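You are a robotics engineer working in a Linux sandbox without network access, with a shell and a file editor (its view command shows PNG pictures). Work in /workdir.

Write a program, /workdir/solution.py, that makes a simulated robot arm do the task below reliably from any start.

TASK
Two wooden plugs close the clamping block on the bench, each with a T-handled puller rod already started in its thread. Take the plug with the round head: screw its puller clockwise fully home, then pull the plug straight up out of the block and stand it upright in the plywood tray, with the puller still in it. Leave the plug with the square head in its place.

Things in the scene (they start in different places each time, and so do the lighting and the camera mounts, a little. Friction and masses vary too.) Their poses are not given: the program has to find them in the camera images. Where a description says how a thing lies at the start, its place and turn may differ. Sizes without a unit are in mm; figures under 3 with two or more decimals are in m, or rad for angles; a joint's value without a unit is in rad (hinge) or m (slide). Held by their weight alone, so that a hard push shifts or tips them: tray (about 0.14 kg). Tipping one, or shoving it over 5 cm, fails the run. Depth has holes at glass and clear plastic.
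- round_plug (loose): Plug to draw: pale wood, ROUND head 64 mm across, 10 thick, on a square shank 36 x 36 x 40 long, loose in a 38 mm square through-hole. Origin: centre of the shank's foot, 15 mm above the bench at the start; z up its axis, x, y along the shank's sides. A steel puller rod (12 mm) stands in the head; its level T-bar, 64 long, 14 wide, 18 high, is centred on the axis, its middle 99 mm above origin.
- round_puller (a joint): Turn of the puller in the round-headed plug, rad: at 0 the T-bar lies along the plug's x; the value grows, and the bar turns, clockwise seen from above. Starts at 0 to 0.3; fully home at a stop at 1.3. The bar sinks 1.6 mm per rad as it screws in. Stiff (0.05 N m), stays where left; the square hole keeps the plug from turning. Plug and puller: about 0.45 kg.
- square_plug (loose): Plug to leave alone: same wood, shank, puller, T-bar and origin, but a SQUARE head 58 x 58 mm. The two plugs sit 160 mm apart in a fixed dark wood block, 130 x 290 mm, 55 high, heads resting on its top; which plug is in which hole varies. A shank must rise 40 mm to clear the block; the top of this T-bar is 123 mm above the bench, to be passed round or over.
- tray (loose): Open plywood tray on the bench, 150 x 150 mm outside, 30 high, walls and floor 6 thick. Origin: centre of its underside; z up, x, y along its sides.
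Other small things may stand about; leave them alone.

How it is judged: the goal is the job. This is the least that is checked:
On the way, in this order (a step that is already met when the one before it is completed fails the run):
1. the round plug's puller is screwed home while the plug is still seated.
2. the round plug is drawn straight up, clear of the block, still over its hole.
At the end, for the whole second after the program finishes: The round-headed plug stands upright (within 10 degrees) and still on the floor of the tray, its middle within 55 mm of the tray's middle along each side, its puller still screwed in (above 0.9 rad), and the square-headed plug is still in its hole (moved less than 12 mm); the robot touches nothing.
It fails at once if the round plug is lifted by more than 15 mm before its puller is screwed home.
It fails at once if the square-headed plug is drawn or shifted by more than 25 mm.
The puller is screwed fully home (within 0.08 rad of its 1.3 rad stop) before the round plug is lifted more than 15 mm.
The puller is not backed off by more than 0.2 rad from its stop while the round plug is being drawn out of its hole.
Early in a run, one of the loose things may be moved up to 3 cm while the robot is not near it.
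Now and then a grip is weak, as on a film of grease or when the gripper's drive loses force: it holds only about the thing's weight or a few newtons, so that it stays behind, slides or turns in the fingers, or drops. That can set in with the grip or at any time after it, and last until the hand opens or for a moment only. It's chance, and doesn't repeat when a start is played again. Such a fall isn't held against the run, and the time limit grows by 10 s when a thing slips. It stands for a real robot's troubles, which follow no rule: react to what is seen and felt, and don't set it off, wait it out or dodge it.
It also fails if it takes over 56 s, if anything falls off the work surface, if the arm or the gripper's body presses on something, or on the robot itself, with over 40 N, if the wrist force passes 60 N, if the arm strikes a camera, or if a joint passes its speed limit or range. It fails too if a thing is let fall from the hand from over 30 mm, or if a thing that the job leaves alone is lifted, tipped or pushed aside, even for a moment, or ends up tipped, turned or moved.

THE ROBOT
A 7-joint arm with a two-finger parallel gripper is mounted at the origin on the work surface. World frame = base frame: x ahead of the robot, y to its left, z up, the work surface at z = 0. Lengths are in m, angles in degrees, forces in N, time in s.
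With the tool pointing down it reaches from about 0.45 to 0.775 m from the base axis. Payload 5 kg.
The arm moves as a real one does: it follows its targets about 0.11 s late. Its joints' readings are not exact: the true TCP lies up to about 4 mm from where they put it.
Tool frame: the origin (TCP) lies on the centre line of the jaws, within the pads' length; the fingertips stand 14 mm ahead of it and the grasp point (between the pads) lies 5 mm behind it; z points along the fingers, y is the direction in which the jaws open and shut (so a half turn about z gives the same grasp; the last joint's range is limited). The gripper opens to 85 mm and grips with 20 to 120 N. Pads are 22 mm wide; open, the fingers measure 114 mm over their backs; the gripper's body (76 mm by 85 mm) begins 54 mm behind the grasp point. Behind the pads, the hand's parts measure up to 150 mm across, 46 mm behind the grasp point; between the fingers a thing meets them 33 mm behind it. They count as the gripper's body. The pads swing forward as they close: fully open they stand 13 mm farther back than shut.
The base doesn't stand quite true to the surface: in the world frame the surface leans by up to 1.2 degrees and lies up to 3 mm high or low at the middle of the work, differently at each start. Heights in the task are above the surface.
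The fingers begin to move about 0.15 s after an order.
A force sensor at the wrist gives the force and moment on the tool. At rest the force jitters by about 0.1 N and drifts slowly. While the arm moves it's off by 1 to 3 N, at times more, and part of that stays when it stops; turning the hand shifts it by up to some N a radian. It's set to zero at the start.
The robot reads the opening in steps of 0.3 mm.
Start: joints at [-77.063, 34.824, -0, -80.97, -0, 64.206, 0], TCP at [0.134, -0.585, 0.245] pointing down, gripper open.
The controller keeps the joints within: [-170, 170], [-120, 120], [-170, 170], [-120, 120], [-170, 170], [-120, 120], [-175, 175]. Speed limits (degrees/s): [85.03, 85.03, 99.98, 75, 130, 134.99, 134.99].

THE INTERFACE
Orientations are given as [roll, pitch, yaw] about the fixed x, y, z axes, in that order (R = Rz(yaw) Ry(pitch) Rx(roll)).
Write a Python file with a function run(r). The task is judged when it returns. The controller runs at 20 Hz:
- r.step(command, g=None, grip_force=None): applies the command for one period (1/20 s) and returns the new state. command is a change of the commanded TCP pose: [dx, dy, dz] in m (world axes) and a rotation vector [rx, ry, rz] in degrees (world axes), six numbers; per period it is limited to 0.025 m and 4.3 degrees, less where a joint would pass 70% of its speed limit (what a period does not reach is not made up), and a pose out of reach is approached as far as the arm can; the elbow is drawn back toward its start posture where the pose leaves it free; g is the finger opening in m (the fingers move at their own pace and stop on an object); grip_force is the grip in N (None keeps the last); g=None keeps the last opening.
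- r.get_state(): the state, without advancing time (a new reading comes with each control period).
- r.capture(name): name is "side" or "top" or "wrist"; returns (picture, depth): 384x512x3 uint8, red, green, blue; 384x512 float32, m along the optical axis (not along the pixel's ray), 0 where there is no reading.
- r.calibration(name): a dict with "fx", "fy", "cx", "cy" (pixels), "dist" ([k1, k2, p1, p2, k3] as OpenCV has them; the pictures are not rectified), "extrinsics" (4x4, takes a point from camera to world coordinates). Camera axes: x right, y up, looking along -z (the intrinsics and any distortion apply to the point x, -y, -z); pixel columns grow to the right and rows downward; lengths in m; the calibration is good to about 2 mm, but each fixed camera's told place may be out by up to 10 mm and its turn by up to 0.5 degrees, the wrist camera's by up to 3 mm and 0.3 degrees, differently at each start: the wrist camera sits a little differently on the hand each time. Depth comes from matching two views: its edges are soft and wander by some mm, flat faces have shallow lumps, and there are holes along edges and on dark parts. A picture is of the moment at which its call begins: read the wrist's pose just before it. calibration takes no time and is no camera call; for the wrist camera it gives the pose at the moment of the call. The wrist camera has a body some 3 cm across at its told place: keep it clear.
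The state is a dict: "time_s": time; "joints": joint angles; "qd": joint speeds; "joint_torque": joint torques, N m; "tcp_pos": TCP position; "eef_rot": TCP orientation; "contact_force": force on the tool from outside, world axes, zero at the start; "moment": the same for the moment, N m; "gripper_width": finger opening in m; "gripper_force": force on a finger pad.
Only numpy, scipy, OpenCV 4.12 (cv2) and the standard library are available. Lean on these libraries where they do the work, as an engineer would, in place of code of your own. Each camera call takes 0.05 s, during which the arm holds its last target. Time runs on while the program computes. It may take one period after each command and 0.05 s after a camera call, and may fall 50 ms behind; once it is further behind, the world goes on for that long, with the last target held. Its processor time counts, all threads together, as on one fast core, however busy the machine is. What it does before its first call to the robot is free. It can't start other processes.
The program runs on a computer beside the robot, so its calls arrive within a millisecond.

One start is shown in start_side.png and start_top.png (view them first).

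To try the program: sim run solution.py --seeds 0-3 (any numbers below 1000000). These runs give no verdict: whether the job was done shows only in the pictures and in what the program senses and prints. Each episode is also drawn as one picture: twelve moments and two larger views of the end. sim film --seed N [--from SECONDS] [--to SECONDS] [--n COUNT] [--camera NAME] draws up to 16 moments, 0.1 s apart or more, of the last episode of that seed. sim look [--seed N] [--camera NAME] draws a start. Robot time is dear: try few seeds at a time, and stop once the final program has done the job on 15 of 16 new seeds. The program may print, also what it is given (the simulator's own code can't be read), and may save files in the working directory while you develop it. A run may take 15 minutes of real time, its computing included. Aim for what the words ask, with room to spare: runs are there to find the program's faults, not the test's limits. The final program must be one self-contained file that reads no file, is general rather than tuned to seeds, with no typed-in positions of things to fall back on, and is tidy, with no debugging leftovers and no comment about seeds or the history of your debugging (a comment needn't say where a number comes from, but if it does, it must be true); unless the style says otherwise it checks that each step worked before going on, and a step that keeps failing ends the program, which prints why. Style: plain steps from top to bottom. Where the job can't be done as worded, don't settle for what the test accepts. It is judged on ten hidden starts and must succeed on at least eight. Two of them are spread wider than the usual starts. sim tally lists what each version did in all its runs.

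View /workdir/start_side.png

View /workdir/start_top.png

```bash
cd /workdir; ls -la; sim --help; sim run --help; nproc; python3 -V
```

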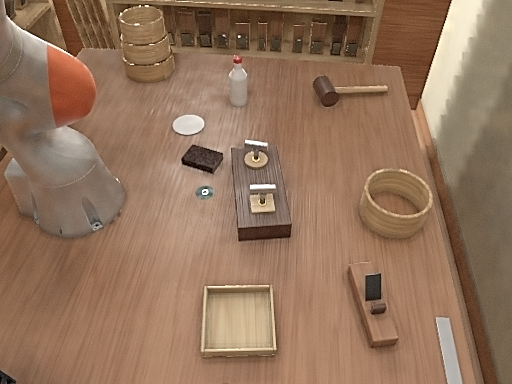

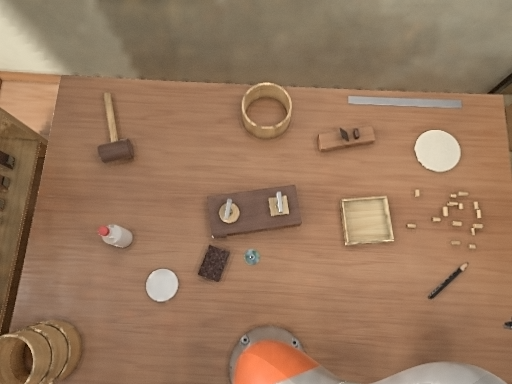

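```text
total 532
drwxr-xr-x  3 agent agent   4096 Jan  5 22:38 .
drwxr-xr-x 23 root  root    4096 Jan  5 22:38 ..
drwxr-xr-x  2 agent agent   4096 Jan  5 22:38 pics
-rw-r--r--  1 agent agent 283232 Jan  1  1970 start_side.png
-rw-r--r--  1 agent agent 242611 Jan  1  1970 start_top.png
usage: sim [-h] {run,look,film,tally} ...

positional arguments:
  {run,look,film,tally}

options:
  -h, --help            show this help message and exit
usage: sim run [-h] [--seeds SEEDS] [--film] program

positional arguments:
  program

options:
  -h, --help     show this help message and exit
  --seeds SEEDS
  --film
4
Python 3.13.15
```

```bash
cd /workdir; mkdir -p data; cat > grab.py <<'E'
import numpy as np, pickle, time, os
def run(r):
    s=r.get_state(); print(s)
    d={'state':s}
    for n in ('top','side','wrist'):
        c=r.calibration(n); im,dp=r.capture(n); d[n]=(im,dp,c)
        print(n,c)
    k=int(abs(d['top'][2]['extrinsics'][0][3])*1e6)
    print('key',k)
    pickle.dump(d,open('data/s_%d.pkl'%k,'wb'))
E
sim run grab.py --seeds 0-5; ls data pics; sim look --help; sim film --help
```

```text
seed 0: ran (1.45 s)
  peaks (forces smoothed over 0.04 s; joint_speed as a share of its limit): {'wrist_N': 0.04, 'joint_speed': 0.0}
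  printed:
    {'time_s': 0.0, 'joints': array([-7.70645437e+01,  3.48234249e+01,  3.30107764e-03, -8.09697184e+01,
           -1.94534980e-06,  6.42011875e+01,  3.24385414e-03]), 'qd': array([-0.0515677 , -0.0179497 , -0.03354201, -0.00253398,  0.0197401 ,
            0.05410006,  0.01762056]), 'joint_torque': array([-1.33144562e-01, -5.79882375e+01, -4.61963452e-01,  2.40376536e+01,
           -6.46674474e-01, -2.27525678e-02,  2.87810572e-02]), 'tcp_pos': array([ 0.13434716, -0.58478334,  0.2453353 ]), 'eef_rot': array([-1.79998116e+02, -5.66919037e-03, -7.70650770e+01]), 'contact_force': array([0., 0., 0.]), 'moment': array([-0.00136607, -0.00088362, -0.00205479]), 'gripper_force': 0.0, 'gripper_width': 0.08552599999999999}
    top {'fx': 367.63387103922423, 'fy': 367.63387103922423, 'cx': 257.4132025164539, 'cy': 197.1834326232868, 'dist': array([0.0407381, 0.       , 0.       , 0.       , 0.       ]), 'extrinsics': array([[-0.02711974,  0.97477404, -0.22154025,  0.24965518],
           [-0.999539  , -0.02946898, -0.00730503,  0.02203988],
           [-0.01364932,  0.22124001,  0.97512387,  1.18604145],
           [ 0.        ,  0.        ,  0.        ,  1.        ]])}
    side {'fx': 444.7054437652274, 'fy': 444.7054437652274, 'cx': 259.5473084693692, 'cy': 184.10956062856218, 'dist': array([-0.06428239,  0.        ,  0.        ,  0.        ,  0.        ]), 'extrinsics': array([[ 0.99900678, -0.0335784 ,  0.02929067,  0.53305776],
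           [ 0.04446045,  0.7076127 , -0.70520035, -0.76758214],
           [ 0.00295305,  0.70580221,  0.7084028 ,  0.87433718],
           [ 0.        ,  0.        ,  0.        ,  1.        ]])}
    wrist {'fx': 289.4393512637478, 'fy': 289.4393512637478, 'cx': 252.46151295316014, 'cy': 192.42006208018927, 'dist': array([-0.04070637,  0.        ,  0.        ,  0.        ,  0.        ]), 'extrinsics': array([[-9.74613479e-01,  2.13668620e-01,  6.68901146e-02,
             1.48435085e-01],
           [-2.23894080e-01, -9.29986494e-01, -2.91541698e-01,
            -6.60772333e-01],
           [-8.64092073e-05, -2.99116769e-01,  9.54216512e-01,
             3.73233378e-01],
           [ 0.00000000e+00,  0.00000000e+00,  0.00000000e+00,
             1.00000000e+00]])}
    key 249655
seed 1: ran (1.45 s)
  peaks (forces smoothed over 0.04 s; joint_speed as a share of its limit): {'wrist_N': 0.02, 'joint_speed': 0.0}
  printed:
    {'time_s': 0.0, 'joints': array([-7.70624624e+01,  3.48253381e+01,  3.97795140e-04, -8.09717865e+01,
            5.78438618e-04,  6.42066950e+01, -8.74946563e-04]), 'qd': array([-0.04677445, -0.01931599,  0.04652957,  0.01315609,  0.03386055,
            0.05727043,  0.01721622]), 'joint_torque': array([ 9.54593204e-01, -5.82377431e+01,  6.23632447e-02,  2.39531193e+01,
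           -5.70072463e-01,  1.28788891e-02,  2.83428963e-02]), 'tcp_pos': array([ 0.13433267, -0.58473757,  0.24530226]), 'eef_rot': array([-1.79999252e+02,  3.81960208e-03, -7.70615126e+01]), 'contact_force': array([0., 0., 0.]), 'moment': array([ 0.00202768, -0.00463924,  0.00137257]), 'gripper_force': 0.0, 'gripper_width': 0.08552599999999999}
    top {'fx': 367.63387103922423, 'fy': 367.63387103922423, 'cx': 257.4132025164539, 'cy': 197.1834326232868, 'dist': array([0.0407381, 0.       , 0.       , 0.       , 0.       ]), 'extrinsics': array([[-0.03873358,  0.97614686, -0.21362821,  0.24672878],
           [-0.99919216, -0.04012768, -0.00219174,  0.04864491],
           [-0.01071186,  0.21337074,  0.97691258,  1.20544875],
           [ 0.        ,  0.        ,  0.        ,  1.        ]])}
    side {'fx': 444.7054437652274, 'fy': 444.7054437652274, 'cx': 259.5473084693692, 'cy': 184.10956062856218, 'dist': array([-0.06428239,  0.        ,  0.        ,  0.        ,  0.        ]), 'extrinsics': array([[ 0.99911493,  0.01364063,  0.03979062,  0.54727021],
           [ 0.01742338,  0.72678914, -0.68663963, -0.7429038 ],
           [-0.03828559,  0.68672519,  0.72590821,  0.89550515],
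           [ 0.        ,  0.        ,  0.        ,  1.        ]])}
    wrist {'fx': 289.4393512637478, 'fy': 289.4393512637478, 'cx': 252.46151295316014, 'cy': 192.42006208018927, 'dist': array([-0.04070637,  0.        ,  0.        ,  0.        ,  0.        ]), 'extrinsics': array([[-9.74613500e-01,  2.13668542e-01,  6.68900528e-02,
             1.48437128e-01],
           [-2.23893987e-01, -9.29986576e-01, -2.91541508e-01,
            -6.60772153e-01],
           [-8.63976536e-05, -2.99116570e-01,  9.54216574e-01,
             3.73235178e-01],
           [ 0.00000000e+00,  0.00000000e+00,  0.00000000e+00,
             1.00000000e+00]])}
    key 246728
seed 2: ran (1.45 s)
  peaks (forces smoothed over 0.04 s; joint_speed as a share of its limit): {'wrist_N': 0.04, 'joint_speed': 0.0}
  printed:
    {'time_s': 0.0, 'joints': array([-7.70596486e+01,  3.48254075e+01,  1.72975864e-03, -8.09699140e+01,
           -1.68104986e-03,  6.42083695e+01,  5.24814148e-04]), 'qd': array([ 0.02048175,  0.02358316,  0.03610174, -0.03145952,  0.02332069,
            0.0256468 ,  0.00524215]), 'joint_torque': array([-3.90801813e-01, -5.79206115e+01, -6.15544005e-01,  2.40631298e+01,
           -6.50235606e-01, -2.51318996e-02, -5.06788579e-03]), 'tcp_pos': array([ 0.13436561, -0.58473671,  0.24531331]), 'eef_rot': array([ 1.79999474e+02,  3.69101131e-03, -7.70580220e+01]), 'contact_force': array([0., 0., 0.]), 'moment': array([ 0.00051066,  0.00266417, -0.00145101]), 'gripper_force': 0.0, 'gripper_width': 0.08552599999999999}
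    top {'fx': 367.63387103922423, 'fy': 367.63387103922423, 'cx': 257.4132025164539, 'cy': 197.1834326232868, 'dist': array([0.0407381, 0.       , 0.       , 0.       , 0.       ]), 'extrinsics': array([[-0.09742472,  0.96822506, -0.23032296,  0.23747047],
           [-0.99516376, -0.09769068,  0.01027682,  0.04557253],
           [-0.01255013,  0.23021028,  0.97305998,  1.20976413],
           [ 0.        ,  0.        ,  0.        ,  1.        ]])}
    side {'fx': 444.7054437652274, 'fy': 444.7054437652274, 'cx': 259.5473084693692, 'cy': 184.10956062856218, 'dist': array([-0.06428239,  0.        ,  0.        ,  0.        ,  0.        ]), 'extrinsics': array([[ 0.99940335, -0.0335214 ,  0.00832195,  0.52660978],
           [ 0.03022891,  0.73236667, -0.68023913, -0.75014755],
           [ 0.01670785,  0.68008483,  0.73294302,  0.90661096],
           [ 0.        ,  0.        ,  0.        ,  1.        ]])}
    wrist {'fx': 289.4393512637478, 'fy': 289.4393512637478, 'cx': 252.46151295316014, 'cy': 192.42006208018927, 'dist': array([-0.04070637,  0.        ,  0.        ,  0.        ,  0.        ]), 'extrinsics': array([[-9.74613515e-01,  2.13668483e-01,  6.68900293e-02,
             1.48441269e-01],
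           [-2.23893924e-01, -9.29986592e-01, -2.91541507e-01,
            -6.60768427e-01],
           [-8.64012092e-05, -2.99116564e-01,  9.54216576e-01,
             3.73236031e-01],
           [ 0.00000000e+00,  0.00000000e+00,  0.00000000e+00,
             1.00000000e+00]])}
    key 237470
seed 3: ran (1.45 s)
  peaks (forces smoothed over 0.04 s; joint_speed as a share of its limit): {'wrist_N': 0.04, 'joint_speed': 0.0}
  printed:
    {'time_s': 0.0, 'joints': array([-7.70616722e+01,  3.48250297e+01, -3.50447003e-04, -8.09701428e+01,
            3.39005630e-03,  6.42056110e+01,  1.17580134e-03]), 'qd': array([ 0.0025303 ,  0.03156668, -0.01397059, -0.0568462 , -0.0026544 ,
           -0.09214084, -0.00774292]), 'joint_torque': array([-1.18065762e+00, -5.83032557e+01, -9.98597488e-01,  2.38653846e+01,
           -6.82380370e-01,  2.51793946e-02,  3.47921929e-02]), 'tcp_pos': array([ 0.13435022, -0.58475324,  0.24531583]), 'eef_rot': array([-1.79997148e+02,  7.83603274e-04, -7.70646109e+01]), 'contact_force': array([0., 0., 0.]), 'moment': array([-0.00134951, -0.00187606, -0.00286883]), 'gripper_force': 0.0, 'gripper_width': 0.08552599999999999}
    top {'fx': 367.63387103922423, 'fy': 367.63387103922423, 'cx': 257.4132025164539, 'cy': 197.1834326232868, 'dist': array([0.0407381, 0.       , 0.       , 0.       , 0.       ]), 'extrinsics': array([[ 0.02325075,  0.97634383, -0.21497006,  0.23032452],
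           [-0.99969091,  0.02081277, -0.01359794,  0.03886726],
           [-0.00880214,  0.21521978,  0.97652597,  1.20381759],
           [ 0.        ,  0.        ,  0.        ,  1.        ]])}
    side {'fx': 444.7054437652274, 'fy': 444.7054437652274, 'cx': 259.5473084693692, 'cy': 184.10956062856218, 'dist': array([-0.06428239,  0.        ,  0.        ,  0.        ,  0.        ]), 'extrinsics': array([[ 0.99900761, -0.04436759,  0.00391219,  0.49474524],
           [ 0.03485089,  0.723975  , -0.68894529, -0.73517495],
           [ 0.02773452,  0.68839793,  0.72480279,  0.8766083 ],
           [ 0.        ,  0.        ,  0.        ,  1.        ]])}
    wrist {'fx': 289.4393512637478, 'fy': 289.4393512637478, 'cx': 252.46151295316014, 'cy': 192.42006208018927, 'dist': array([-0.04070637,  0.        ,  0.        ,  0.        ,  0.        ]), 'extrinsics': array([[-9.74613473e-01,  2.13668667e-01,  6.68900567e-02,
             1.48437172e-01],
           [-2.23894108e-01, -9.29986513e-01, -2.91541615e-01,
            -6.60771527e-01],
           [-8.64577629e-05, -2.99116676e-01,  9.54216541e-01,
             3.73234625e-01],
           [ 0.00000000e+00,  0.00000000e+00,  0.00000000e+00,
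             1.00000000e+00]])}
    key 230324
seed 4: ran (1.45 s)
  peaks (forces smoothed over 0.04 s; joint_speed as a share of its limit): {'wrist_N': 0.02, 'joint_speed': 0.0}
  printed:
    {'time_s': 0.0, 'joints': array([-7.70619642e+01,  3.48254260e+01,  1.14330294e-03, -8.09684765e+01,
            1.02351972e-03,  6.42054569e+01, -3.34776436e-03]), 'qd': array([-0.00681097, -0.0306759 , -0.02583711,  0.01858799,  0.01499454,
           -0.00811516,  0.00650004]), 'joint_torque': array([ 7.18914527e-01, -5.84164541e+01, -9.69668002e-02,  2.38741062e+01,
           -6.13929200e-01,  5.33677999e-02, -1.25262254e-02]), 'tcp_pos': array([ 0.13435406, -0.58476604,  0.24532215]), 'eef_rot': array([-1.79998426e+02, -6.40612740e-04, -7.70581233e+01]), 'contact_force': array([0., 0., 0.]), 'moment': array([ 0.00532861, -0.00382723,  0.00572232]), 'gripper_force': 0.0, 'gripper_width': 0.08552599999999999}
    top {'fx': 367.63387103922423, 'fy': 367.63387103922423, 'cx': 257.4132025164539, 'cy': 197.1834326232868, 'dist': array([0.0407381, 0.       , 0.       , 0.       , 0.       ]), 'extrinsics': array([[ 0.07990645,  0.97255766, -0.21850985,  0.24284569],
           [-0.99678464,  0.07926899, -0.01169677,  0.03789831],
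           [ 0.00594527,  0.21874191,  0.97576464,  1.2090114 ],
           [ 0.        ,  0.        ,  0.        ,  1.        ]])}
    side {'fx': 444.7054437652274, 'fy': 444.7054437652274, 'cx': 259.5473084693692, 'cy': 184.10956062856218, 'dist': array([-0.06428239,  0.        ,  0.        ,  0.        ,  0.        ]), 'extrinsics': array([[ 0.99559309, -0.05780623,  0.07384329,  0.55862342],
           [ 0.09281489,  0.71997734, -0.68776306, -0.76918212],
           [-0.01340851,  0.69158591,  0.72216975,  0.91534671],
           [ 0.        ,  0.        ,  0.        ,  1.        ]])}
    wrist {'fx': 289.4393512637478, 'fy': 289.4393512637478, 'cx': 252.46151295316014, 'cy': 192.42006208018927, 'dist': array([-0.04070637,  0.        ,  0.        ,  0.        ,  0.        ]), 'extrinsics': array([[-9.74613511e-01,  2.13668521e-01,  6.68899579e-02,
             1.48436412e-01],
           [-2.23893939e-01, -9.29986523e-01, -2.91541714e-01,
            -6.60773152e-01],
           [-8.65274727e-05, -2.99116750e-01,  9.54216518e-01,
             3.73235340e-01],
           [ 0.00000000e+00,  0.00000000e+00,  0.00000000e+00,
             1.00000000e+00]])}
    key 242845
seed 5: ran (1.45 s)
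  peaks (forces smoothed over 0.04 s; joint_speed as a share of its limit): {'wrist_N': 0.04, 'joint_speed': 0.0}
  printed:
    {'time_s': 0.0, 'joints': array([-7.70615273e+01,  3.48232098e+01,  5.97636423e-04, -8.09733317e+01,
            1.41179057e-03,  6.42028418e+01, -3.98344783e-03]), 'qd': array([-0.02373872, -0.03339205,  0.01629194,  0.01992366,  0.02525663,
           -0.06872055, -0.02585329]), 'joint_torque': array([-1.90357544e-01, -5.78082636e+01, -4.96224563e-01,  2.40778492e+01,
           -6.64540709e-01, -4.44945392e-02,  4.15737875e-02]), 'tcp_pos': array([ 0.13435023, -0.58474489,  0.24531484]), 'eef_rot': array([-1.79998388e+02, -6.16747755e-04, -7.70576676e+01]), 'contact_force': array([0., 0., 0.]), 'moment': array([-0.00045033,  0.00120539,  0.00193225]), 'gripper_force': 0.0, 'gripper_width': 0.08552599999999999}
    top {'fx': 367.63387103922423, 'fy': 367.63387103922423, 'cx': 257.4132025164539, 'cy': 197.1834326232868, 'dist': array([0.0407381, 0.       , 0.       , 0.       , 0.       ]), 'extrinsics': array([[-0.10376573,  0.97026928, -0.21865541,  0.2392618 ],
           [-0.99439997, -0.10563485,  0.00315745,  0.03738761],
           [-0.02003405,  0.21775857,  0.97579703,  1.19111747],
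           [ 0.        ,  0.        ,  0.        ,  1.        ]])}
    side {'fx': 444.7054437652274, 'fy': 444.7054437652274, 'cx': 259.5473084693692, 'cy': 184.10956062856218, 'dist': array([-0.06428239,  0.        ,  0.        ,  0.        ,  0.        ]), 'extrinsics': array([[ 0.9997652 ,  0.00248438,  0.02152612,  0.51359255],
           [ 0.01351143,  0.70516589, -0.70891361, -0.76298304],
           [-0.0169407 ,  0.70903801,  0.70496675,  0.88861173],
           [ 0.        ,  0.        ,  0.        ,  1.        ]])}
    wrist {'fx': 289.4393512637478, 'fy': 289.4393512637478, 'cx': 252.46151295316014, 'cy': 192.42006208018927, 'dist': array([-0.04070637,  0.        ,  0.        ,  0.        ,  0.        ]), 'extrinsics': array([[-9.74613485e-01,  2.13668586e-01,  6.68901288e-02,
             1.48440132e-01],
           [-2.23894052e-01, -9.29986536e-01, -2.91541584e-01,
            -6.60768476e-01],
           [-8.63590716e-05, -2.99116662e-01,  9.54216545e-01,
             3.73235031e-01],
           [ 0.00000000e+00,  0.00000000e+00,  0.00000000e+00,
             1.00000000e+00]])}
    key 239261
6 run
data:
s_230324.pkl
s_237470.pkl
s_239261.pkl
s_242845.pkl
s_246728.pkl
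s_249655.pkl

pics:
usage: sim look [-h] [--seed SEED] [--camera CAMERA]

options:
  -h, --help       show this help message and exit
  --seed SEED
  --camera CAMERA
usage: sim film [-h] [--seed SEED] [--from START] [--to STOP] [--n N]
                [--camera CAMERA]

options:
  -h, --help       show this help message and exit
  --seed SEED
  --from START
  --to STOP
  --n N
  --camera CAMERA
```

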